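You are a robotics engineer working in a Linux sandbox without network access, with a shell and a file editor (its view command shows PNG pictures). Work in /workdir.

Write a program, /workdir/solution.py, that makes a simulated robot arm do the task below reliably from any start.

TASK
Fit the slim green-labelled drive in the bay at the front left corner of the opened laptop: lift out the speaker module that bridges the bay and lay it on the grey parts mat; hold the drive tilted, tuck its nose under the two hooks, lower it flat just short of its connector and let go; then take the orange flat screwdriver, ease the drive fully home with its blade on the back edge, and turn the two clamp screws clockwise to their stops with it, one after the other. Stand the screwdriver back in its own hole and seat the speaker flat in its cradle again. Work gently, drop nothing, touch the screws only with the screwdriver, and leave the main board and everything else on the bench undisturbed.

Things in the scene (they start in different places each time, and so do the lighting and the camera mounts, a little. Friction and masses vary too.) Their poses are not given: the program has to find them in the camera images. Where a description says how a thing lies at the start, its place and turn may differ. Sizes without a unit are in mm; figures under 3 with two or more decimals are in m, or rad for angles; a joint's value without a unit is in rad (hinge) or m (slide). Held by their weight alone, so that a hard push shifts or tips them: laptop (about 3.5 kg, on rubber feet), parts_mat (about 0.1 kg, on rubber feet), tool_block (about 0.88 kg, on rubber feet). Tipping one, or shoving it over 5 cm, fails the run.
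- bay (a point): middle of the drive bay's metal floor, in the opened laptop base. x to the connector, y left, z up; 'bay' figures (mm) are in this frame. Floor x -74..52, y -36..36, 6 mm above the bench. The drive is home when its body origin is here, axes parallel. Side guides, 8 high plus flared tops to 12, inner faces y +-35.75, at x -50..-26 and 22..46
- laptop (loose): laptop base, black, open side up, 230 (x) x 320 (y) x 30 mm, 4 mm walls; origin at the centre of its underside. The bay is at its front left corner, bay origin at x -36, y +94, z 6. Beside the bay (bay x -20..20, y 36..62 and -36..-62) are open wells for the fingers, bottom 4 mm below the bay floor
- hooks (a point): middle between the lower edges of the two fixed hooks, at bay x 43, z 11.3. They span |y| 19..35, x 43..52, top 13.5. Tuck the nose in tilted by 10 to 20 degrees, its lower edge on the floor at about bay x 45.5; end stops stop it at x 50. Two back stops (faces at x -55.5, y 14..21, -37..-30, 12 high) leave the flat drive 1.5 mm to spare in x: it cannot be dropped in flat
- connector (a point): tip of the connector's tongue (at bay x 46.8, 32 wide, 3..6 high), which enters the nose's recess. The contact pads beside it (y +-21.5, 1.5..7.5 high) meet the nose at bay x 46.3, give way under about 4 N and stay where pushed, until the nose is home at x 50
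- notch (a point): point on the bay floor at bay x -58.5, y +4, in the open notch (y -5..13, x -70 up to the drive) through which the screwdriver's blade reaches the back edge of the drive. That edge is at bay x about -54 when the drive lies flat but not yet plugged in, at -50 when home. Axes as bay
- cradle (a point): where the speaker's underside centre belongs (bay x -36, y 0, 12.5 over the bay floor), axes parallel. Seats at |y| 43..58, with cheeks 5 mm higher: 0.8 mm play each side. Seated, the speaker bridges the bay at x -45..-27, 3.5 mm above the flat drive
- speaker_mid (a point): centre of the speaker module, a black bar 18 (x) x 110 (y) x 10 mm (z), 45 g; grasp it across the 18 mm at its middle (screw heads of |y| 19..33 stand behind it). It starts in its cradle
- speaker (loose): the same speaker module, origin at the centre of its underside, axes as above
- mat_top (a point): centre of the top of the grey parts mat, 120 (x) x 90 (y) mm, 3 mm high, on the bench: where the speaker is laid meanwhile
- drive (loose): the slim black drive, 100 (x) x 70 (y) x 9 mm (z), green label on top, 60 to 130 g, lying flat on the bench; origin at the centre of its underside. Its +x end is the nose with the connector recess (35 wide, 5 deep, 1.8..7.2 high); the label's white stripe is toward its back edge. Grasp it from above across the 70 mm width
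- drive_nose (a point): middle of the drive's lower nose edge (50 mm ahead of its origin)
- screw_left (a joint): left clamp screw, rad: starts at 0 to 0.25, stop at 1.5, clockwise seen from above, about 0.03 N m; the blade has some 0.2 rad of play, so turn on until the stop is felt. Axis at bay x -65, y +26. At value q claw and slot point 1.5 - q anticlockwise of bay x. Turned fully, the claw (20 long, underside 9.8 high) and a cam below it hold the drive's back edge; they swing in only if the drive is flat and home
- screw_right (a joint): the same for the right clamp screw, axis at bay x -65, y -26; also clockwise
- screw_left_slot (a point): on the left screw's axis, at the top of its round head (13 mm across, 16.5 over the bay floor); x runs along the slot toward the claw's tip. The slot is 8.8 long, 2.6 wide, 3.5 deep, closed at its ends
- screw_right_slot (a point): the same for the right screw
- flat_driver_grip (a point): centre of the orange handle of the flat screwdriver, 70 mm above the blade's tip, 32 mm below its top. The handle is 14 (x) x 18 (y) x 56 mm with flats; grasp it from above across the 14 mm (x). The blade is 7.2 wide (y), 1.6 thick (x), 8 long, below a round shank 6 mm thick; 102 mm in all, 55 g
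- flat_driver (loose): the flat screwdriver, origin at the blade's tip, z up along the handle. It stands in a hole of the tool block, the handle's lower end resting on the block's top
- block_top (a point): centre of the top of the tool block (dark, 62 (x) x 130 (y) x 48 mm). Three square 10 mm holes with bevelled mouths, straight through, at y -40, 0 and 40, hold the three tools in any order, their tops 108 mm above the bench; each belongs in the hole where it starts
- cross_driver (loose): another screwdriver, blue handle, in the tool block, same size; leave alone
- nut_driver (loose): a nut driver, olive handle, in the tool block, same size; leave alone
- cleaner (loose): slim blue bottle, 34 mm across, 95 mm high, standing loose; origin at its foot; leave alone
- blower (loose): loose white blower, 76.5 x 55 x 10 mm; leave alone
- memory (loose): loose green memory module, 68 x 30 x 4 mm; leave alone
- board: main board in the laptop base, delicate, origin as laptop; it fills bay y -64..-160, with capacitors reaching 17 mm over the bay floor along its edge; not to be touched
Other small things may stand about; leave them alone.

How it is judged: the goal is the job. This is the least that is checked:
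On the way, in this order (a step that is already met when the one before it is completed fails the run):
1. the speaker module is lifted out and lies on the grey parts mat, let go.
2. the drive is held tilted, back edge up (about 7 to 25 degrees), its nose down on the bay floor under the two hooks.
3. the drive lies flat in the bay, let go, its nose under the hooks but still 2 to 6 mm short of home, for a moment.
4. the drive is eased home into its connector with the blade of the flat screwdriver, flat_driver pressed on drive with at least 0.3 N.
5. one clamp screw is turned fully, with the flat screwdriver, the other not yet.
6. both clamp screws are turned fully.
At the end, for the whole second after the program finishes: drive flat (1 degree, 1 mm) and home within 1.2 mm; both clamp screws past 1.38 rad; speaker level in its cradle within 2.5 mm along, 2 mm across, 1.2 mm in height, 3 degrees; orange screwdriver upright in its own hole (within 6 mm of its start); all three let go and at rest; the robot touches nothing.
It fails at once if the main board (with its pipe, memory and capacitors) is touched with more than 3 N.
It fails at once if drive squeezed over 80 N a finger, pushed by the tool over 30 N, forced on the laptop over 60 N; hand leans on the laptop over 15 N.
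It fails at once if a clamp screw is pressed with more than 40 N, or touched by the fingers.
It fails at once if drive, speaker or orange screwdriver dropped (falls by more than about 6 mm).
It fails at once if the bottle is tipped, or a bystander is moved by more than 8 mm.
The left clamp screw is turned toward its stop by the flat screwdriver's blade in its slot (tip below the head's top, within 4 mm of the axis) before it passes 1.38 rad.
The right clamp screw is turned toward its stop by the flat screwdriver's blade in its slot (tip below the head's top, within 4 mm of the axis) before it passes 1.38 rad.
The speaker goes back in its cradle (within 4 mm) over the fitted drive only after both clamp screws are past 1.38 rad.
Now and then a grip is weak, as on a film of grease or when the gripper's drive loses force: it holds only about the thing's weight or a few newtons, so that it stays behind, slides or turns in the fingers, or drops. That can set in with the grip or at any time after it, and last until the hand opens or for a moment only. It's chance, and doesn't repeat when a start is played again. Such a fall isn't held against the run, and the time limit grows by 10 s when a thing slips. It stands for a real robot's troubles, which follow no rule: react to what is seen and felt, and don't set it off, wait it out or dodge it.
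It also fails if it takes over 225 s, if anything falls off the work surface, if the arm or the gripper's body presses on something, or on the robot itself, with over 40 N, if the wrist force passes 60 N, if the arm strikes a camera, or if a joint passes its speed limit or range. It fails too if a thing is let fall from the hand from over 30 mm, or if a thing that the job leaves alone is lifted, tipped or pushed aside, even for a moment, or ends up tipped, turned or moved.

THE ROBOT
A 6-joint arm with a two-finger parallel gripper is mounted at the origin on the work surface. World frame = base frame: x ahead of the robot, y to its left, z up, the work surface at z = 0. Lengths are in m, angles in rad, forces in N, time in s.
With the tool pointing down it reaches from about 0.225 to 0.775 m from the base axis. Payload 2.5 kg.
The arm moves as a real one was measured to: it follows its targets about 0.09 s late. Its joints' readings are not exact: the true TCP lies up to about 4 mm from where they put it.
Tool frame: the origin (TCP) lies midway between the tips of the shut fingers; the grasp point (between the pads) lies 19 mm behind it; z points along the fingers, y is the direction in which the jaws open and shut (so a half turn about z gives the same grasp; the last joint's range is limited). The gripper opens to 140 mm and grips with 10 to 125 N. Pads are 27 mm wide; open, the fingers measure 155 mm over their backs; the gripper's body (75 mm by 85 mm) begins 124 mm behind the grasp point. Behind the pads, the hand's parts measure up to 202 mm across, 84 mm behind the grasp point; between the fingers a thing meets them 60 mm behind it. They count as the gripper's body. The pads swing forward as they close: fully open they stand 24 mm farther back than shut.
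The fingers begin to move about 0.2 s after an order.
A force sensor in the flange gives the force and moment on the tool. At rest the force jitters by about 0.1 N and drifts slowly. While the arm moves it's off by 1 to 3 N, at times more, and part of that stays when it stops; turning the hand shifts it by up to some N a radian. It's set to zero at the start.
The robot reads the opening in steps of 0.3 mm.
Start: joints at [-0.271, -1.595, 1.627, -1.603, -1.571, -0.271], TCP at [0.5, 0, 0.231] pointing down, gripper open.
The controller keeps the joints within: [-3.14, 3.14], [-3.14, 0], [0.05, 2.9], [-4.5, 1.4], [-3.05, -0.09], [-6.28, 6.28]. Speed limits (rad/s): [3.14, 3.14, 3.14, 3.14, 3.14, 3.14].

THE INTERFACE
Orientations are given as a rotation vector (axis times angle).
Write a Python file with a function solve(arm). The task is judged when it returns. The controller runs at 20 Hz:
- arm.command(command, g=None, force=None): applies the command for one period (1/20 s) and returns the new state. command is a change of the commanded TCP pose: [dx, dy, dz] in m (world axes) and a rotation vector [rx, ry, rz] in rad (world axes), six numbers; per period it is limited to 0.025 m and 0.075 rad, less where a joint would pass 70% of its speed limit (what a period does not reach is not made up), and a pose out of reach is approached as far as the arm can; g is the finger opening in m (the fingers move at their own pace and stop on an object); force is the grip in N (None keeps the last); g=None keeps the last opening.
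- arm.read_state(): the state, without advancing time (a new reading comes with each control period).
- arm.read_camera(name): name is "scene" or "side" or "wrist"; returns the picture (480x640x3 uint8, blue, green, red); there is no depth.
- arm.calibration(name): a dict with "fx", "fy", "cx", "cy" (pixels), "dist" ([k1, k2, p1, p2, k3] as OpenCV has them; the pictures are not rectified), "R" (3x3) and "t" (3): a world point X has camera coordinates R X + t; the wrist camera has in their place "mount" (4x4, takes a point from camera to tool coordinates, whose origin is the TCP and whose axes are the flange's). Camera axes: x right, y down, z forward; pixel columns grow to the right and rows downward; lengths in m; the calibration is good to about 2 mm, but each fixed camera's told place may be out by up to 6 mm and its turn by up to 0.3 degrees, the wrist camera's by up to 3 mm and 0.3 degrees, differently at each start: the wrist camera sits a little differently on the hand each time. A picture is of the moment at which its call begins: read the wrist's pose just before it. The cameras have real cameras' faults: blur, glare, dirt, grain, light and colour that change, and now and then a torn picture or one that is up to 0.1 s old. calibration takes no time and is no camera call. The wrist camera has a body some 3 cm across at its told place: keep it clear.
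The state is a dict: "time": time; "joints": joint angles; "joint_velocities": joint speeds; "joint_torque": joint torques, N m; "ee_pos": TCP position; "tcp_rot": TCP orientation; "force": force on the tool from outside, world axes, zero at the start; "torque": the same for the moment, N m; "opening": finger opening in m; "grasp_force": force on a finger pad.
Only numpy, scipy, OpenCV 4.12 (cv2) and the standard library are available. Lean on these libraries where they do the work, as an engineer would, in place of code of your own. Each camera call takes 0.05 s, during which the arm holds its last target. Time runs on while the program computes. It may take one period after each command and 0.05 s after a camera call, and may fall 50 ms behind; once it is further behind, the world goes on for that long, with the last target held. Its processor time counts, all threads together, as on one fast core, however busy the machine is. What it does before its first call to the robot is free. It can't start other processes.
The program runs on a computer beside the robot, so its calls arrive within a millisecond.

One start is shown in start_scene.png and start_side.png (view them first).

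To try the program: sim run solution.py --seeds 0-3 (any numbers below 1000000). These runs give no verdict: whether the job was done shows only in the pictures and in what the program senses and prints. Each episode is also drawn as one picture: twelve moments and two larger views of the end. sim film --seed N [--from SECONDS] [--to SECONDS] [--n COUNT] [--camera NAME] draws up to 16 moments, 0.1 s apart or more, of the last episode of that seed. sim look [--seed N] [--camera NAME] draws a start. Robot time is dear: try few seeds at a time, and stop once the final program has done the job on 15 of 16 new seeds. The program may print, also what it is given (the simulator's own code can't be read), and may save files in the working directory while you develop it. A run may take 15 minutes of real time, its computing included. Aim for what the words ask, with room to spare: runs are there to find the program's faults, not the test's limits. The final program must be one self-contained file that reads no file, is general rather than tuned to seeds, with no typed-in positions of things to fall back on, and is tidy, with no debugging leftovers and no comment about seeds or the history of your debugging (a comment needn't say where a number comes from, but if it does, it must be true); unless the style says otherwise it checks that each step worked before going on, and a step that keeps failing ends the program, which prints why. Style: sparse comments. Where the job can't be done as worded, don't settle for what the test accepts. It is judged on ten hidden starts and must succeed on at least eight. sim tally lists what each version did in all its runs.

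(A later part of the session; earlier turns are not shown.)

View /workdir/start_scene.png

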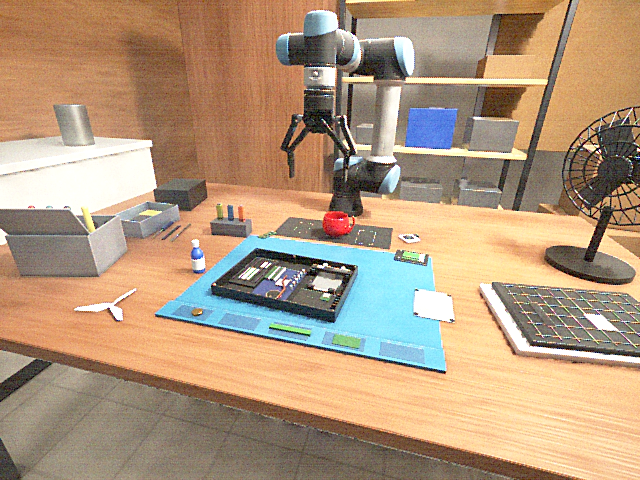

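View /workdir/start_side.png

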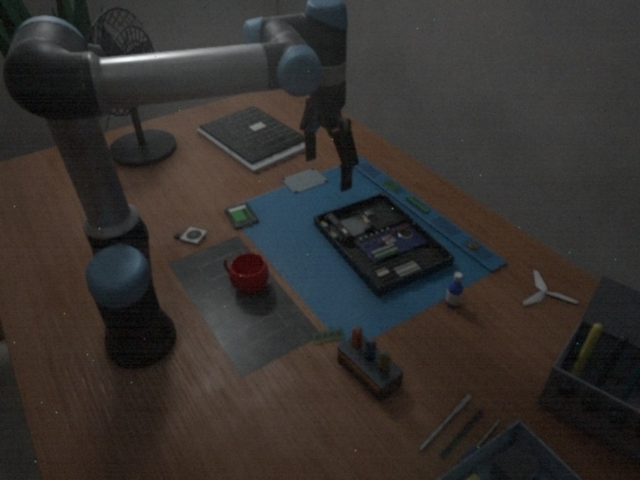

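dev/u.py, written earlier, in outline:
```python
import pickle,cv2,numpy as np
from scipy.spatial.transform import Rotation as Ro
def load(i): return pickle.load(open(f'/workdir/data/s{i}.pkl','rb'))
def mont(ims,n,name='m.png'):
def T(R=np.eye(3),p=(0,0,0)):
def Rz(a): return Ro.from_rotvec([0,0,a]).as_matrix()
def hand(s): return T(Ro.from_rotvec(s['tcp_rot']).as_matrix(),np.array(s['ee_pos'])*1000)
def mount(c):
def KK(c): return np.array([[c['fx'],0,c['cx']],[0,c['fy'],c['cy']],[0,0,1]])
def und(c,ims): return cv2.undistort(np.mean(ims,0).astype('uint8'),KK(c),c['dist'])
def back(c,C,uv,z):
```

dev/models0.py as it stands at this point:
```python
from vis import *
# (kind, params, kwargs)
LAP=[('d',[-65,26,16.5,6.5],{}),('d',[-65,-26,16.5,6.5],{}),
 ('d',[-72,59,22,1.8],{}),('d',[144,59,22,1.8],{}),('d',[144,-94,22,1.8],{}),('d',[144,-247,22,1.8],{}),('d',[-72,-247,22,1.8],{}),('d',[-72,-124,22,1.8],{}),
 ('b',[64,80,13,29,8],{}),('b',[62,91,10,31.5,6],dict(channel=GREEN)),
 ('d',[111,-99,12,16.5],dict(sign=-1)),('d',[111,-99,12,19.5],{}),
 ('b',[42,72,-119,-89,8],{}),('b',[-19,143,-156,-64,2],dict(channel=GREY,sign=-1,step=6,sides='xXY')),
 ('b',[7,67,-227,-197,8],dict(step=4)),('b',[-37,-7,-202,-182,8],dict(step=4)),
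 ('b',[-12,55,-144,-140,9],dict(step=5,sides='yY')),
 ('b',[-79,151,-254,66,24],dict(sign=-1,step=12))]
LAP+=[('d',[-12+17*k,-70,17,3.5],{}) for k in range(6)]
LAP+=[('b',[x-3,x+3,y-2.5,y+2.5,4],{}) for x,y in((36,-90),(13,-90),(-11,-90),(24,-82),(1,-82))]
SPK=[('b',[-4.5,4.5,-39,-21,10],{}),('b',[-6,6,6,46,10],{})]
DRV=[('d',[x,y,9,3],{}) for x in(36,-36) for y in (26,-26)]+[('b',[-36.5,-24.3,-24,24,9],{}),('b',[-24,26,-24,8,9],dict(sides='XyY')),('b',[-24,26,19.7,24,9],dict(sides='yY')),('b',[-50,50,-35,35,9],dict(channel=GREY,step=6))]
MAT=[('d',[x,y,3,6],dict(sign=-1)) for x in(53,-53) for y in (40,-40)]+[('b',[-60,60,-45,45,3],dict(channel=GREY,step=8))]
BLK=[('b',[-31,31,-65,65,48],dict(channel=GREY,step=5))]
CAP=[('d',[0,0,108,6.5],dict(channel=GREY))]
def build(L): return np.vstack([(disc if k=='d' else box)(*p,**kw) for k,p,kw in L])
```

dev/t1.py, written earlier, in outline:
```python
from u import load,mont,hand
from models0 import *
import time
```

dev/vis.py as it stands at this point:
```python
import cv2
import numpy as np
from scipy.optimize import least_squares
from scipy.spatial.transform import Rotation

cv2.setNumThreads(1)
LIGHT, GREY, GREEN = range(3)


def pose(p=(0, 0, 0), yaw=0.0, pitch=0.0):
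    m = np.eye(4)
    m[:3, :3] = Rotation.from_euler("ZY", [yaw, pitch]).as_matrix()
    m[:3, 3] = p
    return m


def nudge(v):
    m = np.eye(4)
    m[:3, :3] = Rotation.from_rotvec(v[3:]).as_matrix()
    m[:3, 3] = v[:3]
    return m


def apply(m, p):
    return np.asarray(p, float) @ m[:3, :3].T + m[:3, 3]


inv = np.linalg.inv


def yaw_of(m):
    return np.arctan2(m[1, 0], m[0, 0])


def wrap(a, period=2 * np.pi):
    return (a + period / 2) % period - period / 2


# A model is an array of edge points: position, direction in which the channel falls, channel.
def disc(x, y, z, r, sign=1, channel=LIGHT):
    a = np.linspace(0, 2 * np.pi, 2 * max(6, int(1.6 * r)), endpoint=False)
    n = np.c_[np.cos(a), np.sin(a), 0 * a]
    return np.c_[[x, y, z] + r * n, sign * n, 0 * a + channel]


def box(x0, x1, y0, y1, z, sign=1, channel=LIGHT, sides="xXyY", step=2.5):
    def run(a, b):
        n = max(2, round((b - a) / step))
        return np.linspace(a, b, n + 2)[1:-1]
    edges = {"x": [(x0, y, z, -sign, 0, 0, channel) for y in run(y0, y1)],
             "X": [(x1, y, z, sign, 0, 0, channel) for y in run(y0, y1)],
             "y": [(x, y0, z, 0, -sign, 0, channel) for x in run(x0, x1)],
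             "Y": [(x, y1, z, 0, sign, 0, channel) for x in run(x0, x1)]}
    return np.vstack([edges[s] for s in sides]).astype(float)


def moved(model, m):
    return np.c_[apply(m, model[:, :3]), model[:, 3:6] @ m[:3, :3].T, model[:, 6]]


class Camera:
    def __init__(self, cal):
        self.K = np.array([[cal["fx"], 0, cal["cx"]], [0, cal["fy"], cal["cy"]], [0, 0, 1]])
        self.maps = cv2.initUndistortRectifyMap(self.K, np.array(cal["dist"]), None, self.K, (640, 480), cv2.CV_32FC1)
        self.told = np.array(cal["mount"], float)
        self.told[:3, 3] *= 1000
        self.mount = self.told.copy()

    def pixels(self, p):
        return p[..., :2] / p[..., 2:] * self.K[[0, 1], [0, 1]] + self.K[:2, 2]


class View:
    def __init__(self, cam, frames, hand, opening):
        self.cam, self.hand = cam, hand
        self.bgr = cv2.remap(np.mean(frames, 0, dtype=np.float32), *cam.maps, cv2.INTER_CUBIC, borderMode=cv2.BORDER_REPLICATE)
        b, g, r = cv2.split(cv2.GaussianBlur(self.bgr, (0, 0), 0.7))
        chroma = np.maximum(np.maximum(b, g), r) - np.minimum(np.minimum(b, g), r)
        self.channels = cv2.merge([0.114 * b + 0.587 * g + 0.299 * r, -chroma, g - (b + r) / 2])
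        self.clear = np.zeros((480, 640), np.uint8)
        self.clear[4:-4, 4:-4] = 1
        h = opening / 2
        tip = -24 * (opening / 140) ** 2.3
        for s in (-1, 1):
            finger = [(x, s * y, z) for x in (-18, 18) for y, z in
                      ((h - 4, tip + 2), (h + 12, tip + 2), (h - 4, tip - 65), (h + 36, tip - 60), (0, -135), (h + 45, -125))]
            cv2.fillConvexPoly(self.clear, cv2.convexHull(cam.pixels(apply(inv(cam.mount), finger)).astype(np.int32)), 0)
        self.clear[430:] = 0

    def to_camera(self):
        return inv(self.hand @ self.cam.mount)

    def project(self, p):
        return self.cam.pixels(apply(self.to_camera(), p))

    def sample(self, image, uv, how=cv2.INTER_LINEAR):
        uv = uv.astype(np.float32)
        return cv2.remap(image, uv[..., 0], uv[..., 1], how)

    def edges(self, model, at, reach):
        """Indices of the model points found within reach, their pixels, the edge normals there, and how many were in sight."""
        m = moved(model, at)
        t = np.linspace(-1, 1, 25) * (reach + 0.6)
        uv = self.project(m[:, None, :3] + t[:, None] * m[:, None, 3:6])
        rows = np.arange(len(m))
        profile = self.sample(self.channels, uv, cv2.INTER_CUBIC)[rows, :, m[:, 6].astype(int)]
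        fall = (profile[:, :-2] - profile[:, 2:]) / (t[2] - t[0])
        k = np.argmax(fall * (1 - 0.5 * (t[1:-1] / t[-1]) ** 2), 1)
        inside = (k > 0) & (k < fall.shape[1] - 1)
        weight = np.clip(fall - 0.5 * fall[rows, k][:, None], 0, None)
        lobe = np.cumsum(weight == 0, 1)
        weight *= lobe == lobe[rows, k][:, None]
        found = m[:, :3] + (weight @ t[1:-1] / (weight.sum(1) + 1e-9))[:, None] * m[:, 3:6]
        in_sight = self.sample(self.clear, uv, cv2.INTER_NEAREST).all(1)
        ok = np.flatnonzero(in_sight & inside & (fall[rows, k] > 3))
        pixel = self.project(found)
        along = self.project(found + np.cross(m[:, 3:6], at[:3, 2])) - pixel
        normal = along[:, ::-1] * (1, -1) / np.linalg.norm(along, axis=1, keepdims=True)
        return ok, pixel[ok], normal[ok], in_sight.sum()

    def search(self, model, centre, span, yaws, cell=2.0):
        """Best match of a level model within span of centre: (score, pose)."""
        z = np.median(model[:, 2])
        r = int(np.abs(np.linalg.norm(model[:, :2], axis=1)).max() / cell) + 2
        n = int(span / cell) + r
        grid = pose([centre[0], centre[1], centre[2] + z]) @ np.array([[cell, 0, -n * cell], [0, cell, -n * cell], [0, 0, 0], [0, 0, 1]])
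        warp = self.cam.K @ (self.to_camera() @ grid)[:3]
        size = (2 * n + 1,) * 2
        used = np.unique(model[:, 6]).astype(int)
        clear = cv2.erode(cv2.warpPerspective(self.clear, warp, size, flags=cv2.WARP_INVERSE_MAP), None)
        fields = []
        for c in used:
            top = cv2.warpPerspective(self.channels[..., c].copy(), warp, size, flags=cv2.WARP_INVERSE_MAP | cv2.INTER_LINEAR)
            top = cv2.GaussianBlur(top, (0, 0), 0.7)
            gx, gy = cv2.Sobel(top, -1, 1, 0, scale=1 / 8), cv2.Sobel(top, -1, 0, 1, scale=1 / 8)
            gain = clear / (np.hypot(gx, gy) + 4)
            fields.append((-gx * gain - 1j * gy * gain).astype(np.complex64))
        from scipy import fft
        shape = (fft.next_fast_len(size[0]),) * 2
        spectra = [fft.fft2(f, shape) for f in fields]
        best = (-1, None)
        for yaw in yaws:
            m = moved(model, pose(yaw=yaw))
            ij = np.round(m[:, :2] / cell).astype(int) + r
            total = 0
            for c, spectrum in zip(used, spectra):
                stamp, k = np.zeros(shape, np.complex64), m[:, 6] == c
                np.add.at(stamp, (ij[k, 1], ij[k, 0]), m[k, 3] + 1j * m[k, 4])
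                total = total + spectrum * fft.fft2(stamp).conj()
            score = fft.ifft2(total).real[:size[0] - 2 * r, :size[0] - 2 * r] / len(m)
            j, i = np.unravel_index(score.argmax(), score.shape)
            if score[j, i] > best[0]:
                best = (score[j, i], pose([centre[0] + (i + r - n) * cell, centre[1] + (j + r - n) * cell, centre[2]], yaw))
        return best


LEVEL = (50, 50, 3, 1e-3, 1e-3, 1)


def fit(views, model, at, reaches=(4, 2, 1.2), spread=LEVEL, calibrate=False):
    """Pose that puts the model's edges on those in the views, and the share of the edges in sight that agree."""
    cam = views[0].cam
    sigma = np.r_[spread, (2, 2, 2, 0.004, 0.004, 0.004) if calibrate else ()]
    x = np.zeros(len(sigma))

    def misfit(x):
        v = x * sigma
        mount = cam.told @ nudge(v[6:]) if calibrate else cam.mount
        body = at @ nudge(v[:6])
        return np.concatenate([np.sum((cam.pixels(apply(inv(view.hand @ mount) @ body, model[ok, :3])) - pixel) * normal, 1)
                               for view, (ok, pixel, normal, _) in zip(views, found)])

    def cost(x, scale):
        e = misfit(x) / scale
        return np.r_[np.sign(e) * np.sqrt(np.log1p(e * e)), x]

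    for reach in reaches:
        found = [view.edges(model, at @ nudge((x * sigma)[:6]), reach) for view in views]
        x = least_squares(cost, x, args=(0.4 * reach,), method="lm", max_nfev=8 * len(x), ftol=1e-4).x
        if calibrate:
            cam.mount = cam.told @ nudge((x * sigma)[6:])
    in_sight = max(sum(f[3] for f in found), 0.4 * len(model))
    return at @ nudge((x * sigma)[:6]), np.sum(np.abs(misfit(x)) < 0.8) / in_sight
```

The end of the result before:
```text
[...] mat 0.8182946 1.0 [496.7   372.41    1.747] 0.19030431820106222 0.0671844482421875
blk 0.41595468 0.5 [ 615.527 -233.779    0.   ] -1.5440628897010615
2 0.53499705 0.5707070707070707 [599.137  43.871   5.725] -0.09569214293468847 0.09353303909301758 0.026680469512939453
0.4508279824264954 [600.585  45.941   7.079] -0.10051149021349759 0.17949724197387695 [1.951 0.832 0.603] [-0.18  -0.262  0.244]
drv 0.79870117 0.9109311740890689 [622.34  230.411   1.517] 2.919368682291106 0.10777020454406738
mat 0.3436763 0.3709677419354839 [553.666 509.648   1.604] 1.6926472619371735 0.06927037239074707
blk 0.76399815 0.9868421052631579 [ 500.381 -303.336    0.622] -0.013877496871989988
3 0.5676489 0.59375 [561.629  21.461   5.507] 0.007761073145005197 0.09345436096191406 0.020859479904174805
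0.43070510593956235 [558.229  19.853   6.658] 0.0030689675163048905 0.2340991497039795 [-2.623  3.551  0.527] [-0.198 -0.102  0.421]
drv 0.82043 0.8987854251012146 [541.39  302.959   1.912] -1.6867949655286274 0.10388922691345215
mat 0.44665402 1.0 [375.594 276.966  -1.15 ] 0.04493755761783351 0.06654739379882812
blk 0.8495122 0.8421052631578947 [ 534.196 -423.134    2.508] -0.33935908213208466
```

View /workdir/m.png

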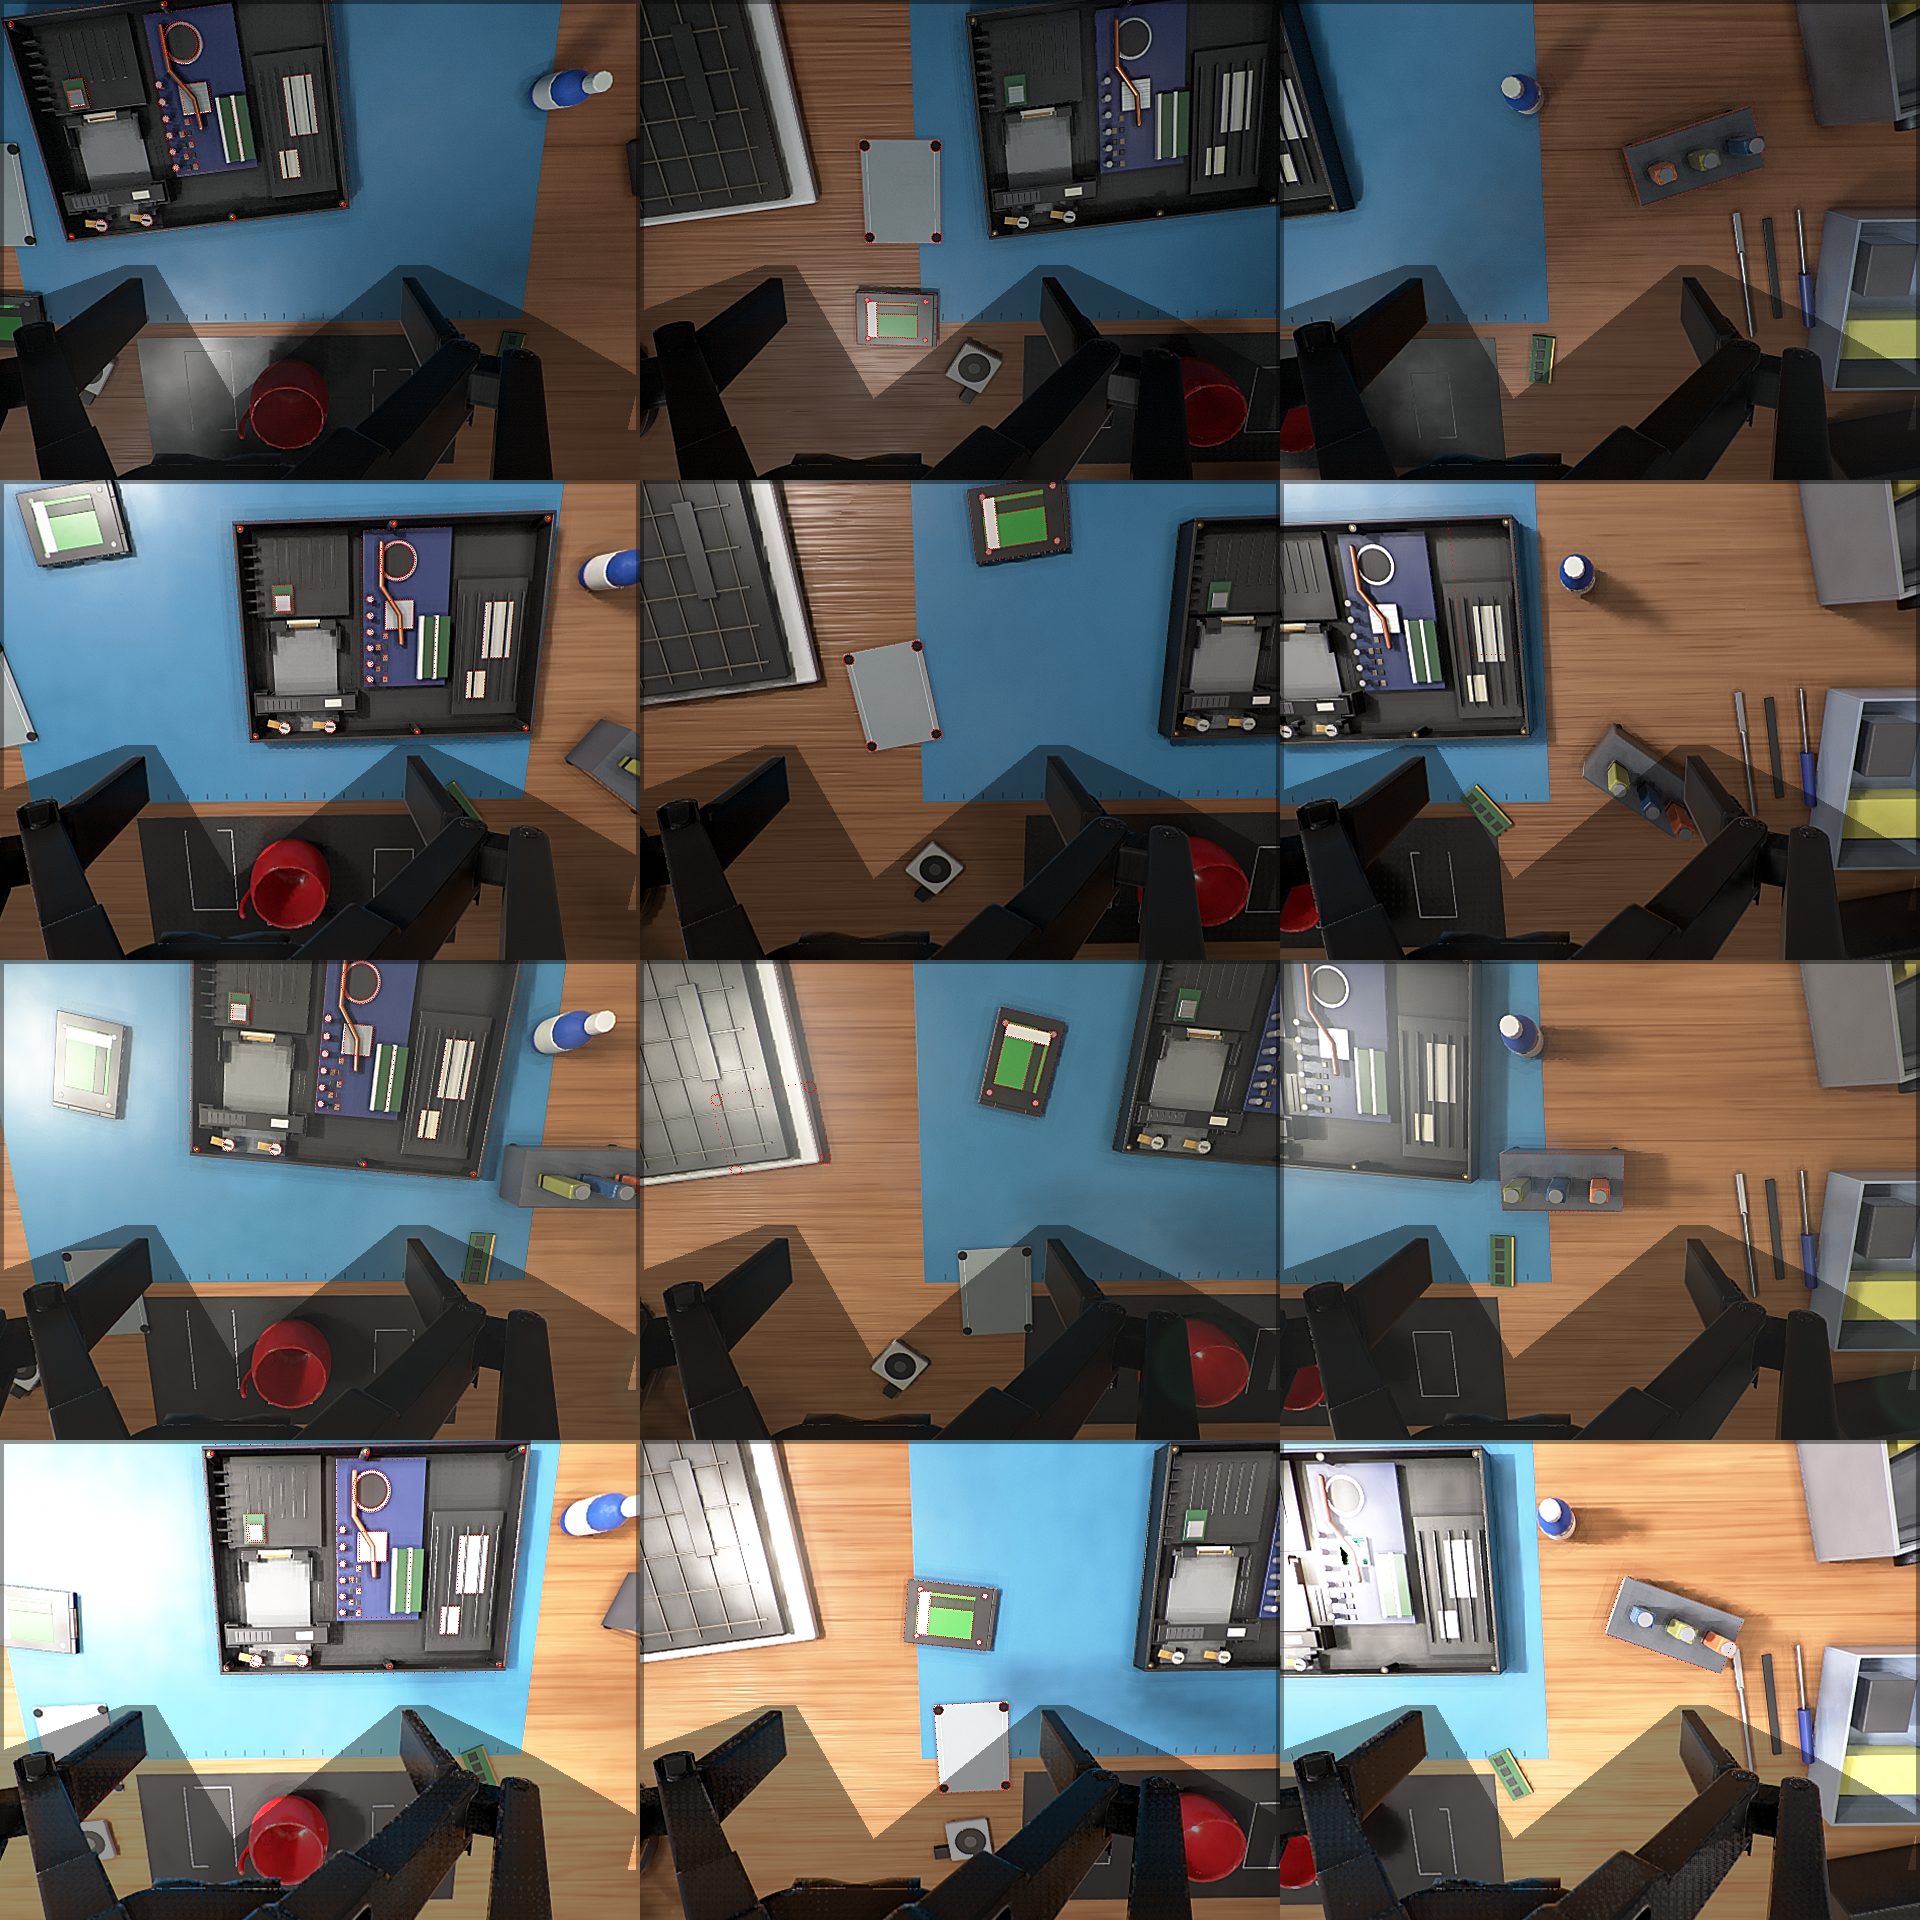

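```bash
cd /workdir/dev; cat > ba.py <<'E'
from u import load,mont,hand
from models0 import *
from t1 import draw
import pickle,copy
from scipy.sparse import lil_matrix
np.set_printoptions(precision=2,suppress=True,linewidth=160)
L=copy.deepcopy(LAP)+[('b',[-40.5,-31.5,-39,-21,22.5],{}),('b',[-42,-30,6,46,22.5],{}),('b',[43,52,-35,35,13.5],dict(sign=-1,sides='x',step=2.5))][:2]
eps=[]
for i in range(4):
    c,s=load(i); cam=Camera(c)
    V=[View(cam,ims,hand(st),st['opening']*1000) for st,ims in s]
    lap=build(L)
    sc,at=V[0].search(lap,[550,90,6],200,np.radians(np.arange(-30,30,2)),3)
    at,q=fit(V[:1],lap,at); V=V[7:]+[V[0]]
    at,q=fit(V,lap,at,(6,3,1.5,1.2),(50,50,3,.005,.005,1),True)
    eps.append([cam,V,at])
base=[build([l]) for l in L]
def shape(k,p):
    kind,p0,kw=L[k]; b=base[k].copy()
    if kind=='d':
        b[:,:2]=p[:2]+(b[:,:2]-p0[:2])*p[3]/p0[3]; b[:,2]=p[2]
    else:
        b[:,0]=p[0]+(b[:,0]-p0[0])/(p0[1]-p0[0])*(p[1]-p[0]); b[:,1]=p[2]+(b[:,1]-p0[2])/(p0[3]-p0[2])*(p[3]-p[2]); b[:,2]=p[4]
    return b
off=np.cumsum([0]+[len(l[1]) for l in L]); P0=np.concatenate([l[1] for l in L]).astype(float); P=P0.copy()
sid=np.concatenate([[k]*len(b) for k,b in enumerate(base)])
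def model(P): return np.vstack([shape(k,P[off[k]:off[k+1]]) for k in range(len(L))])
sig=np.ones(len(P))*5; sig[[0,1,2,4,5,6]]=.003
nv=len(eps[0][1]); E=np.zeros((4,12+6*nv))
es=np.r_[5,5,5,.002,.002,.02,3,3,3,.005,.005,.005,np.tile([.1,.1,.1,.0003,.0003,.0003],nv)]
mounts=[e[0].mount.copy() for e in eps]; hands=[[v.hand.copy() for v in e[1]] for e in eps]
for e in eps: e[2]=pose(e[2][:3,3],yaw_of(e[2]))
for it,reach in enumerate((4,3,2,1.5,1.2,1.2)):
    M=model(P); F=[]
    for j,(cam,V,at) in enumerate(eps):
        cam.mount=mounts[j]@nudge(E[j,6:12])
        for k,v in enumerate(V): v.hand=hands[j][k]@nudge(E[j,12+6*k:18+6*k])
        F.append([v.edges(M,at@nudge(E[j,:6]),reach) for v in V])
    def res(x,raw=False):
        P=x[:len(P0)];E=x[len(P0):].reshape(4,-1);M=model(P);r=[]
        for j,(cam,V,at) in enumerate(eps):
            for k,v in enumerate(V):
                ok,px,n,_=F[j][k]
                r.append(np.sum((cam.pixels(apply(inv(hands[j][k]@nudge(E[j,12+6*k:18+6*k])@mounts[j]@nudge(E[j,6:12]))@at@nudge(E[j,:6]),M[ok,:3]))-px)*n,1))
        r=np.concatenate(r)
        if raw: return r
        r=r/(.4*reach)
        return np.r_[np.sign(r)*np.sqrt(np.log1p(r*r)),(P-P0)/sig,(E/es).ravel()]
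    x=np.r_[P,E.ravel()]
    for g in range(4):
        r=res(x); J=np.array([(res(x+1e-6*np.eye(len(x))[i])-r)/1e-6 for i in range(len(x))]).T
        x=x-np.linalg.lstsq(J,r,rcond=None)[0]
    P=x[:len(P0)];E=x[len(P0):].reshape(4,-1); r=res(x,True); print(it,np.median(abs(r)),len(r))
ids=np.concatenate([sid[f[0]] for Fj in F for f in Fj]); sd=np.sqrt(np.diag(np.linalg.inv(J.T@J)))
for k,l in enumerate(L): print(l[0],P[off[k]:off[k+1]],l[2],'n',(ids==k).sum(),'per pt %.1f'%((ids==k).sum()/len(base[k])),'mad %.2f'%np.median(abs(r[ids==k])),sd[off[k]:off[k+1]])
for j in range(4):
    print(E[j,:12]*np.tile([1,1,1,1e3,1e3,1e3],2),(eps[j][0].mount-eps[j][0].told)[:3,3]); print(E[j,12:].reshape(-1,6)*[1,1,1,1e3,1e3,1e3])
E
time python3 ba.py
```

```text
0 0.23807994119597192 15666
1 0.19224642837525427 15555
2 0.15935643893891857 15598
3 0.15054254452285967 15567
4 0.14558875484888514 15589
5 0.1457881055139465 15588
d [-65.    26.    16.5    6.72] {} n 552 per pt 27.6 mad 0.20 [0.   0.   0.   0.02]
d [-65.  -26.   16.5   6.7] {} n 436 per pt 21.8 mad 0.16 [0.   0.   0.   0.02]
d [-72.02  59.16  22.41   1.78] {} n 290 per pt 24.2 mad 0.16 [0.05 0.04 0.11 0.02]
d [144.24  59.09  22.35   1.63] {} n 180 per pt 15.0 mad 0.17 [0.1  0.06 0.18 0.03]
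d [144.31 -94.26  22.02   1.65] {} n 139 per pt 11.6 mad 0.15 [0.09 0.08 0.16 0.03]
d [ 144.37 -247.73   21.55    1.7 ] {} n 48 per pt 4.0 mad 0.16 [0.29 0.39 0.78 0.05]
d [ -72.17 -247.29   22.12    1.58] {} n 108 per pt 9.0 mad 0.12 [0.09 0.13 0.24 0.04]
d [ -72.11 -124.09   22.32    1.63] {} n 252 per pt 21.0 mad 0.16 [0.05 0.06 0.13 0.02]
b [64.26 80.11 12.99 29.11  8.7 ] {} n 675 per pt 28.1 mad 0.17 [0.06 0.06 0.04 0.04 0.1 ]
b [61.08 91.4   9.76 32.12  7.12] {'channel': 2} n 1155 per pt 27.5 mad 0.09 [0.05 0.06 0.03 0.04 0.1 ]
d [ 111.2  -102.32    7.32   17.05] {'sign': -1} n 1062 per pt 20.4 mad 0.18 [0.07 0.05 0.12 0.01]
d [ 111.16 -102.24    6.42   19.92] {} n 1223 per pt 19.7 mad 0.19 [0.07 0.05 0.12 0.01]
b [  41.12   71.11 -119.3   -89.16    9.1 ] {} n 1153 per pt 24.0 mad 0.17 [0.05 0.06 0.06 0.05 0.1 ]
b [ -15.79  142.74 -155.97  -66.06    3.71] {'channel': 1, 'sign': -1, 'step': 6, 'sides': 'xXY'} n 940 per pt 16.5 mad 0.19 [0.08 0.08 5.   0.04 0.1 ]
b [   5.83   66.22 -229.62 -199.16    2.47] {'step': 4} n 677 per pt 14.7 mad 0.12 [0.06 0.07 0.09 0.08 0.13]
b [ -39.13   -9.04 -204.41 -184.19    2.71] {'step': 4} n 459 per pt 17.7 mad 0.15 [0.06 0.06 0.09 0.08 0.13]
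b [ -12.53   54.4  -146.31 -142.77   11.56] {'step': 5, 'sides': 'yY'} n 567 per pt 21.8 mad 0.11 [5.   5.   0.06 0.06 0.11]
b [ -79.07  151.11 -254.68   65.82   23.07] {'sign': -1, 'step': 12} n 1260 per pt 13.7 mad 0.18 [0.04 0.08 0.1  0.04 0.09]
d [-11.98 -72.08  16.53   3.29] {} n 252 per pt 21.0 mad 0.09 [0.05 0.05 0.13 0.02]
d [  5.04 -72.1   16.41   3.24] {} n 281 per pt 23.4 mad 0.10 [0.05 0.05 0.12 0.02]
d [ 22.07 -72.11  16.27   3.17] {} n 295 per pt 24.6 mad 0.10 [0.05 0.05 0.12 0.02]
d [ 39.1  -72.13  16.51   3.35] {} n 299 per pt 24.9 mad 0.11 [0.05 0.05 0.12 0.02]
d [ 56.14 -72.14  16.43   3.29] {} n 319 per pt 26.6 mad 0.12 [0.05 0.05 0.12 0.02]
d [ 73.16 -72.16  16.37   3.24] {} n 309 per pt 25.8 mad 0.11 [0.06 0.05 0.12 0.02]
b [ 31.07  37.09 -92.67 -87.59   6.36] {} n 204 per pt 25.5 mad 0.11 [0.06 0.06 0.07 0.07 0.14]
b [  6.98  40.65 -92.03 -88.05   6.19] {} n 127 per pt 15.9 mad 0.34 [0.06 0.11 0.2  0.14 0.25]
b [ -9.26 -10.91 -92.55 -87.49   6.52] {} n 142 per pt 17.8 mad 0.18 [0.08 0.07 0.1  0.09 0.19]
b [ 18.99  25.13 -84.74 -79.53   6.61] {} n 202 per pt 25.2 mad 0.10 [0.06 0.06 0.06 0.07 0.14]
b [ -4.89   0.92 -84.5  -79.64   6.47] {} n 190 per pt 23.8 mad 0.10 [0.06 0.06 0.06 0.07 0.14]
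b [-40.14 -31.85 -39.19 -20.89  23.12] {} n 573 per pt 26.0 mad 0.12 [0.04 0.04 0.04 0.04 0.09]
b [-42.   -29.94   6.34  45.94  23.19] {} n 1219 per pt 29.0 mad 0.18 [0.03 0.03 0.04 0.04 0.08]
[ 0.03  1.55 -1.46 -2.44 -3.37  7.09  0.09 -0.3  -0.26  0.3   0.31 -1.38] [ 0.17  3.27 -0.43]
[[-0.17 -0.    0.16 -0.07 -0.31 -0.07]
 [-0.08  0.13  0.12 -0.21 -0.13  0.06]
 [ 0.11 -0.07 -0.   -0.03  0.09 -0.16]
 [-0.05  0.08  0.02 -0.   -0.03  0.16]
 [ 0.1   0.06 -0.11 -0.04  0.15  0.09]
 [-0.02 -0.02 -0.07 -0.22  0.06  0.26]
 [-0.    0.14 -0.04 -0.06  0.05 -0.11]
 [ 0.13  0.01  0.01 -0.13  0.05  0.15]
 [-0.02 -0.34 -0.09  0.78  0.06 -0.38]]
[-0.06  0.14 -0.65 -1.62 -2.35  0.72 -0.08 -0.26 -0.23 -0.83  0.6   2.09] [-1.11  1.45 -0.22]
[[-0.13  0.01  0.01 -0.03 -0.17  0.12]
 [-0.07  0.01  0.    0.06 -0.1   0.07]
 [ 0.1  -0.09 -0.1  -0.13  0.02 -0.13]
 [-0.03  0.11  0.04  0.09  0.06 -0.06]
 [-0.03  0.04 -0.01 -0.06 -0.    0.04]
 [ 0.05 -0.03  0.1  -0.09  0.05  0.01]
 [ 0.07  0.08 -0.06 -0.09  0.07 -0.05]
 [ 0.05  0.04  0.03 -0.1   0.03  0.07]
 [-0.02 -0.18 -0.01  0.36  0.03 -0.06]]
[ 0.17  0.21 -0.63 -1.85 -2.63  8.66 -1.02  0.24 -0.02  1.57  4.07 -0.88] [ 1.5   1.41 -0.08]
[[-0.14  0.02  0.06  0.07 -0.24  0.04]
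 [-0.06  0.02  0.03 -0.04 -0.08  0.11]
 [ 0.09 -0.05 -0.12 -0.02  0.16  0.05]
 [-0.04  0.05 -0.01 -0.06  0.04  0.02]
 [ 0.06  0.05 -0.04 -0.03  0.02 -0.15]
 [-0.04 -0.01  0.02  0.03  0.01 -0.02]
 [ 0.02  0.1  -0.1  -0.07  0.15 -0.02]
 [ 0.11  0.04  0.16 -0.31 -0.08  0.14]
 [-0.01 -0.21 -0.02  0.43  0.01 -0.17]]
[ 0.04 -0.02 -0.61 -1.47 -2.8   6.12 -2.02 -0.11 -0.03  0.24  7.28  1.27] [-2.93  3.65  0.23]
[[-0.12 -0.02  0.01 -0.01 -0.15  0.1 ]
 [-0.09  0.06  0.04  0.03 -0.09  0.1 ]
 [ 0.06 -0.05 -0.1  -0.07  0.08 -0.16]
 [-0.02  0.1   0.01 -0.01  0.04  0.1 ]
 [ 0.02  0.06 -0.08 -0.1   0.04 -0.02]
 [ 0.   -0.05  0.03 -0.08  0.01  0.05]
 [ 0.04  0.11 -0.02 -0.17  0.   -0.06]
 [ 0.07  0.07  0.08 -0.22 -0.    0.08]
 [ 0.05 -0.27  0.03  0.61  0.06 -0.17]]

real	0m33.327s
user	0m50.910s
sys	0m0.914s
```

```bash
cd /workdir/dev; python3 - <<'E'
s=open('vis.py').read()
s=s.replace("        from scipy import fft\n","").replace("from scipy.optimize","from scipy import fft\nfrom scipy.optimize")
old=s[s.index("        h = opening / 2"):s.index("        self.clear[430:] = 0")]
new='''        h, tip = opening / 2, -setback(opening)
        for s in (-1, 1):
            pad = [(y, z) for y in (h - 1.5, h + 10) for z in (tip + 1, tip - 66)]
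            links = [(h + 4, tip - 45), (h + 32, tip - 45), (h + 40, tip - 70), (h, tip - 66), (4, -145), (60, -145)]
            for outline, half in ((pad, 16), (links, 21)):
                corners = [(x, s * y, z) for x in (-half, half) for y, z in outline]
                cv2.fillConvexPoly(self.clear, cv2.convexHull(cam.pixels(apply(inv(cam.mount), corners)).astype(np.int32)), 0)
'''
s=s.replace(old,new)
s=s.replace("# A model is","""def setback(opening):
    \"\"\"How far the fingertips stand behind the TCP; the pads swing on 100 mm links.\"\"\"
    return 99.9 - np.sqrt(100 ** 2 - (opening / 2 - 4.9) ** 2)


# A model is""")
open('vis.py','w').write(s)
E
cat > models.py <<'E'


LAPTOP = np.vstack(
    [disc(-65, y, 16, 6.7) for y in (26, -26)]
    + [disc(x, y, 21.8, 1.65) for x, y in ((-72, 59), (144, 59), (144, -94), (144, -247), (-72, -247), (-72, -124))]
    + [disc(-12 + 17 * k, -72, 16, 3.3) for k in range(6)]
    + [box(x - 3, x + 3, y - 2.5, y + 2.5, 6) for x, y in ((34, -90), (22, -82), (-2, -82))]
    + [box(64.1, 80, 13, 29, 8.2), box(61, 91.2, 9.8, 32.1, 6.6, channel=GREEN),
       disc(111, -102.1, 6.8, 17, -1), disc(111, -102.1, 6, 19.9), box(41, 71, -119.1, -89, 8.6),
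       box(-15.8, 142.6, -156, -66, 3.2, -1, GREY, "xXY", 6),
       box(5.8, 66.2, -229.3, -198.9, 2, step=4), box(-39.1, -9, -204.2, -184, 2.2, step=4),
       box(-79, 151, -254.3, 65.9, 23, -1, step=12)])
SPEAKER = np.vstack([box(-4.1, 4.1, -39.1, -20.9, 10.1, step=1.5), box(-6, 6, 6.2, 46, 10.1)])
DRIVE = np.vstack(
    [disc(x, y, 9.1, 3) for x in (36, -36) for y in (26, -26)]
    + [box(-36.5, -24.3, -24, 24, 9.1), box(-24, 26, -24, 8, 9.1, sides="XyY"), box(-24, 26, 19.7, 24, 9.1, sides="yY")])
MAT = np.vstack([disc(x, y, 3, 6, -1) for x in (53, -53) for y in (40, -40)] + [box(-60, 60, -45, 45, 3, channel=GREY, step=8)])
BLOCK = box(-31, 31, -65, 65, 48, channel=GREY, step=5)
CAP = disc(0, 0, 102, 6.5, channel=GREY)
E
cat > rob.py <<'E'


FLIP = np.diag([1.0, -1, -1, 1])
DT = 0.05


class Robot:
    """The arm in mm. Its target is q = x, y, z, yaw, pitch of the hand frame: the tool frame turned so that z is up."""

    def __init__(self, arm):
        self.arm = arm
        self.cam = Camera(arm.calibration("wrist"))
        self.state = arm.read_state()
        self.q = np.r_[self.hand()[:3, 3], yaw_of(self.hand()), 0]
        self.zero = np.zeros(6)

    def hand(self):
        return nudge(np.r_[np.array(self.state["ee_pos"]) * 1000, self.state["tcp_rot"]]) @ FLIP

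    def opening(self):
        return self.state["opening"] * 1000

    def wrench(self):
        return np.r_[self.state["force"], self.state["torque"]] - self.zero

    def step(self, q=None, **grip):
        q = self.q if q is None else np.array(q, float)
        turn = Rotation.from_euler("ZY", q[3:]) * Rotation.from_euler("ZY", self.q[3:]).inv()
        self.state = self.arm.command(np.r_[(q - self.q)[:3] / 1000, turn.as_rotvec()], **grip)
        self.q = q

    def wait(self, periods):
        """Hold still; returns the mean wrench."""
        readings = []
        for _ in range(periods):
            self.step()
            readings.append(self.wrench())
        return np.mean(readings, 0)

    def tare(self):
        self.wait(4)
        self.zero = self.zero + self.wait(4)

    def target(self, m):
        return np.r_[m[:3, 3], self.q[3] + wrap(yaw_of(m) - self.q[3]), -np.arcsin(m[2, 0])]

    def move(self, goal, speed=250):
        goal = self.target(goal) if np.ndim(goal) == 2 else np.array(goal, float)
        start = self.q
        distance, angle = np.linalg.norm((goal - start)[:3]), np.linalg.norm((goal - start)[3:])
        seconds = max(1.5 * distance / speed, 1.5 * angle / 1.35, np.sqrt(6 * distance / 1200), np.sqrt(6 * angle / 6), DT)
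        for u in np.linspace(0, 1, int(np.ceil(seconds / DT)) + 1)[1:]:
            self.step(start + (goal - start) * u * u * (3 - 2 * u))

    def shift(self, d, speed=250):
        self.move(self.q + np.r_[d, 0, 0], speed)

    def creep(self, direction, distance, speed, limit):
        """Go on until the force against the motion passes limit; returns whether it did."""
        d = np.asarray(direction, float)
        for _ in range(int(np.ceil(distance / speed / DT))):
            self.step(self.q + np.r_[d * speed * DT, 0, 0])
            if -self.wrench()[:3] @ d > limit:
                return True
        return False

    def fingers(self, opening, force=None, wait=True):
        self.step(g=opening / 1000, force=force)
        history = []
        while wait and len(history) < 60 and (len(history) < 8 or np.ptp(history[-3:]) > 0.35):
            self.step()
            history.append(self.opening())

    def look(self, settle=5, frames=3):
        self.wait(settle)
        pictures = [self.arm.read_camera("wrist") for _ in range(frames)]
        self.state = self.arm.read_state()
        return View(self.cam, pictures, self.hand() @ FLIP, self.opening())
E
cat > rec.py <<'E'

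import pickle, traceback, time as _t
class Rec:
    def __init__(s,arm): s.a=arm; s.log=[]; s.ims=[]; s.cmd=np.zeros(6)
    def command(s,c,g=None,force=None):
        st=s.a.command(c,g=g,force=force); s.cmd=s.cmd+c; s.log.append((st,s.cmd)); return st
    def read_state(s): return s.a.read_state()
    def calibration(s,n): return s.a.calibration(n)
    def read_camera(s,n):
        st=s.a.read_state(); im=s.a.read_camera(n); s.ims.append((n,st,im)); return im
_solve=solve
NOTES={}
def solve(arm):
    np.set_printoptions(precision=2,suppress=True,linewidth=160)
    r=Rec(arm); tag='%06d'%(abs(arm.calibration('scene')['t'][0])*1e7%1e6)
    try: _solve(r)
    except Exception: print(traceback.format_exc())
    finally:
        print('tag',tag)
        pickle.dump((arm.calibration('wrist'),r.log,r.ims,NOTES),open('data/r_%s.pkl'%tag,'wb'))
E
cat > exp1.py <<'E'

DOWN=np.array([0,0,-1.])
def solve(arm):
    r=Robot(arm); cam=r.cam
    def say(*a): print('%.1f'%r.state['time'],*a)
    v=r.look(1)
    sc,bay=v.search(LAPTOP,[550,90,6],200,np.radians(np.arange(-30,30,2)),3)
    bay,q=fit([v],LAPTOP,bay); say(sc,q)
    V=[]
    for yaw,p in((0,(-40,-10,50)),(90,(-10,-60,50)),(180,(30,-10,50)),(-90,(-10,30,50))):
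        g=r.target(bay@pose(p)); g[3]+=np.radians(yaw); r.move(g); V.append(r.look()); say(r.wrench())
    bay,q=fit(V,LAPTOP,bay,(5,2.5,1.2),(50,50,3,.003,.003,1),True); say(q,bay[:3,3],(cam.mount-cam.told)[:3,3],bay[2,:2]*1000)
    NOTES['bay']=bay; NOTES['mount']=cam.mount
    sp,q=fit(V,SPEAKER,bay@pose((-36,0,12.5))); say('spk',q,(inv(bay)@sp)[:3,3])
    bay=pose(bay[:3,3],yaw_of(bay))
    r.fingers(0,30); r.move(bay@pose((0,0,40),-np.pi/2)); r.look(); r.move(bay@pose((0,0,7),-np.pi/2)); r.tare()
    say('touch',r.creep(DOWN,14,3,1.5),apply(inv(bay),r.hand()[:3,3]),r.wait(6),apply(inv(bay),r.q[:3]))
    r.shift((0,0,50)); r.fingers(140,wait=False)
    r.move([420,300,260,0,0]); v=r.look()
    sc,drv=v.search(DRIVE,[480,320,0],230,np.radians(np.arange(0,360,6))); drv,q=fit([v],DRIVE,drv); say('drv',sc,q,drv[:3,3])
    sc,mat=v.search(MAT,[480,320,0],230,np.radians(np.arange(-90,90,5))); mat,q=fit([v],MAT,mat); say('mat',sc,q,mat[:3,3])
    r.move(drv@pose((-45,0,40))); v=r.look(); drv,q=fit([v],DRIVE,drv); say('drv',q,drv[:3,3])
    r.fingers(86,wait=False); r.move(drv@pose((3,0,20))); v=r.look(); d2,q=fit([v],DRIVE,drv); say('drv',q,d2[:3,3])
    r.move(drv@pose((3,0,-2)));r.tare()
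    say('touch',r.creep(DOWN,10,3,1.5),apply(inv(drv),r.hand()[:3,3]),r.wait(6),setback(r.opening()))
    r.shift((0,0,setback(86)-setback(70)+1.5)); r.fingers(60,40); say(r.opening(),r.state['grasp_force'],r.wait(4))
    v=r.look();d2,q=fit([v],DRIVE,drv); say('drv',q,(inv(r.hand())@d2)[:3,3]); held=inv(r.hand())@d2
    r.shift((0,0,20));v=r.look();d2,q=fit([v],DRIVE,r.hand()@held); say('drv',q,(inv(r.hand())@d2)[:3,3],r.wait(4))
    r.shift((0,0,-20)); r.fingers(86); r.shift((0,0,150)); r.fingers(140,wait=False)
    r.move([420,-340,260,0,0]); v=r.look()
    sc,blk=v.search(BLOCK,[500,-350,0],230,np.radians(np.arange(-90,90,4))); blk,q=fit([v],BLOCK,blk); say('blk',sc,q,blk[:3,3])
    r.move(blk@pose((-30,0,130))); v=r.look(); blk,q=fit([v],BLOCK,blk); say('blk',q,blk[:3,3])
    cols=[]
    for y in(-40,0,40):
        c=v.sample(v.bgr,v.project(apply(blk,[(0,y,z) for z in range(55,85,2)]))[None])[0].mean(0); cols.append((c[2]-c[1])/c.sum())
        t,q=fit([v],CAP,blk@pose((0,y,6)),spread=(5,5,.5,1e-3,1e-3,1e-3)); say(c,q,(inv(blk)@t)[:3,3])
    tool=blk@pose((0,(-40,0,40)[np.argmax(cols)],6))
    r.move(tool@pose((0,-25,115),np.pi/2)); v=r.look(); tool,q=fit([v],CAP,tool,spread=(5,5,.5,1e-3,1e-3,1e-3)); say(q,(inv(blk)@tool)[:3,3])
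    r.fingers(34); r.move(tool@pose((0,0,115),np.pi/2));r.look(); r.move(tool@pose((0,0,51),np.pi/2),100); r.tare(); r.fingers(0,60); say(r.opening(),r.state['grasp_force'],r.wait(4))
    home=r.q.copy(); r.look(); r.shift((0,0,115),100); r.look()
    r.move(np.r_[apply(bay,(0,0,0))[:2],r.q[2],yaw_of(bay)+np.pi/2,0]); r.look()
    r.move(bay@pose((0,0,51+25),np.pi/2)); r.look()
    r.move(bay@pose((0,0,51+5),np.pi/2)); r.look(); r.tare()
    say('touch',r.creep(DOWN,12,3,1.5),apply(inv(bay),r.hand()[:3,3]),r.wait(6)); r.look()
    r.move(bay@pose((-65,26,51+30),np.pi/2)); r.look()
    r.move(bay@pose((-65,26,51+19),np.pi/2)); r.look(); r.tare()
    for k in range(30): r.step(r.q-[0,0,0,.05,0])
    r.look()
E
cat vis.py models.py rob.py exp1.py rec.py > run.py; cd ..; sim run dev/run.py --seeds 1-2
```

```text
seed 1: ran (59.78 s, 0.53 s of it while the program computed)
  peaks (forces smoothed over 0.04 s; joint_speed as a share of its limit): {'wrist_N': 31.33, 'joint_speed': 0.49}
  printed:
    0.2 0.4948617 0.8848684210526315
    2.3 [0.73 0.57 0.09 0.01 0.   0.03]
    4.5 [ 0.15  5.23 -0.39  0.02  0.01  0.03]
    6.6 [-4.39  5.2  -0.17  0.04  0.01 -0.07]
    12.2 [-3.42  0.06 -0.05  0.01  0.04 -0.06]
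    12.2 0.9021739130434783 [562.03 202.89   8.08] [ 0.57  3.47 -0.02] [ 5.   -3.41]
    12.2 spk 0.9210526315789473 [-36.08  -0.01  12.25]
    18.1 touch True [ 0.01  0.   -1.14] [-1.7   0.15  3.81 -0.12  0.54 -0.  ] [ 0.   0.  -1.4]
    20.7 drv 0.6702702 0.9576719576719577 [369.15 372.91  -0.99]
    20.7 mat 0.7885742 1.0 [526.8  360.1    2.12]
    23.0 drv 0.9417989417989417 [369.59 372.97   1.31]
    24.0 drv 0.976878612716763 [369.51 372.57   1.66]
    27.1 touch True [ 2.99  0.03 -7.71] [-2.26 -1.99  5.8  -0.5   0.54 -0.07] 7.4693082628935485
    27.9 67.716 41.262221932411194 [-0.34 -0.01  5.5  -0.04  0.22  0.02]
    28.2 drv 0.9735099337748344 [-2.65 -0.15  3.49]
    29.2 drv 0.9735099337748344 [-2.61 -0.17  3.56] [ 0.1   0.02 -1.6   0.03 -0.01 -0.01]
    35.7 blk 0.6545674 0.9473684210526315 [ 566.65 -443.24    4.14]
    37.4 blk 0.9605263157894737 [ 567.11 -443.41    2.4 ]
    37.4 [64.93 56.66 52.05] 0.8 [  0.55 -39.46   6.03]
    37.4 [43.66 57.9  60.21] 0.8 [0.56 0.19 6.12]
    37.4 [35.57 50.49 92.4 ] 0.85 [ 0.53 39.79  6.02]
    39.6 0.95 [ 0.37 41.15  6.  ]
    43.2 12.771 58.47568129785941 [-0.34  0.12  1.59  0.07  0.09  0.  ]
    54.0 touch True [ 0.01  0.01 51.35] [-0.99 -0.26  3.7  -0.    0.34  0.01]
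    tag 016007
seed 2: ran (59.04 s, 0.59 s of it while the program computed)
  peaks (forces smoothed over 0.04 s; joint_speed as a share of its limit): {'wrist_N': 28.85, 'joint_speed': 0.46}
  printed:
    0.2 0.50525653 0.9041591320072333
    1.9 [-0.7  -0.7  -0.14  0.01 -0.02 -0.  ]
    4.0 [-0.84  1.54  0.4  -0.01 -0.    0.03]
    6.2 [-2.53  0.99  0.38 -0.01 -0.01  0.05]
    11.8 [-1.48 -1.02 -0.34  0.02 -0.02  0.01]
    11.8 0.8971492453884852 [600.79  46.17   7.46] [ 1.53  1.4  -0.24] [ 4.09 -3.65]
    11.8 spk 0.9967105263157895 [-36.06  -0.01  12.15]
    17.4 touch True [ 0.01 -0.   -0.54] [-1.91 -0.23  3.79  0.04  0.56 -0.01] [-0.  -0.  -0.8]
    20.6 drv 0.5698633 1.0 [623.4  229.82   1.53]
    20.6 mat 0.67882574 0.9193548387096774 [348.83 251.27  -0.53]
    24.4 drv 0.9788359788359788 [622.66 229.38   0.27]
    25.4 drv 0.9885714285714285 [622.57 229.55   0.95]
    28.2 touch True [ 2.98 -0.01 -6.89] [-3.2  -0.56  4.95 -0.17  0.85 -0.01] 7.4693082628935485
    29.1 67.716 42.518736720085144 [-0.07 -0.14  3.2  -0.02  0.01  0.  ]
    29.4 drv 0.9871794871794872 [-2.85  0.09  2.85]
    30.4 drv 0.9871794871794872 [-2.83  0.09  2.88] [-0.64  0.03 -1.52 -0.01 -0.    0.  ]
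    36.2 blk 0.790283 0.9736842105263158 [ 500.61 -303.74    1.27]
    37.6 blk 0.9605263157894737 [ 501.23 -303.2     1.28]
    37.6 [ 83.34 101.63 149.01] 0.85 [  0.29 -39.77   5.97]
    37.6 [91.35 83.52 76.8 ] 0.65 [ 0.58 -0.11  6.1 ]
    37.6 [ 78.4  100.24  99.18] 0.7 [ 0.47 39.43  6.06]
    39.8 0.9 [ -0.1  -39.36   6.04]
    43.4 12.474 58.801583647727966 [-0.52  0.45  1.52  0.12  0.11 -0.  ]
    53.2 touch True [ 0.05 -0.   50.79] [-0.8  -0.53  3.43  0.04  0.27 -0.01]
    tag 496348
seed 1 drawn, picture: /workdir/pics/film_7_1.png
seed 2 drawn, picture: /workdir/pics/film_7_2.png
2 run
```

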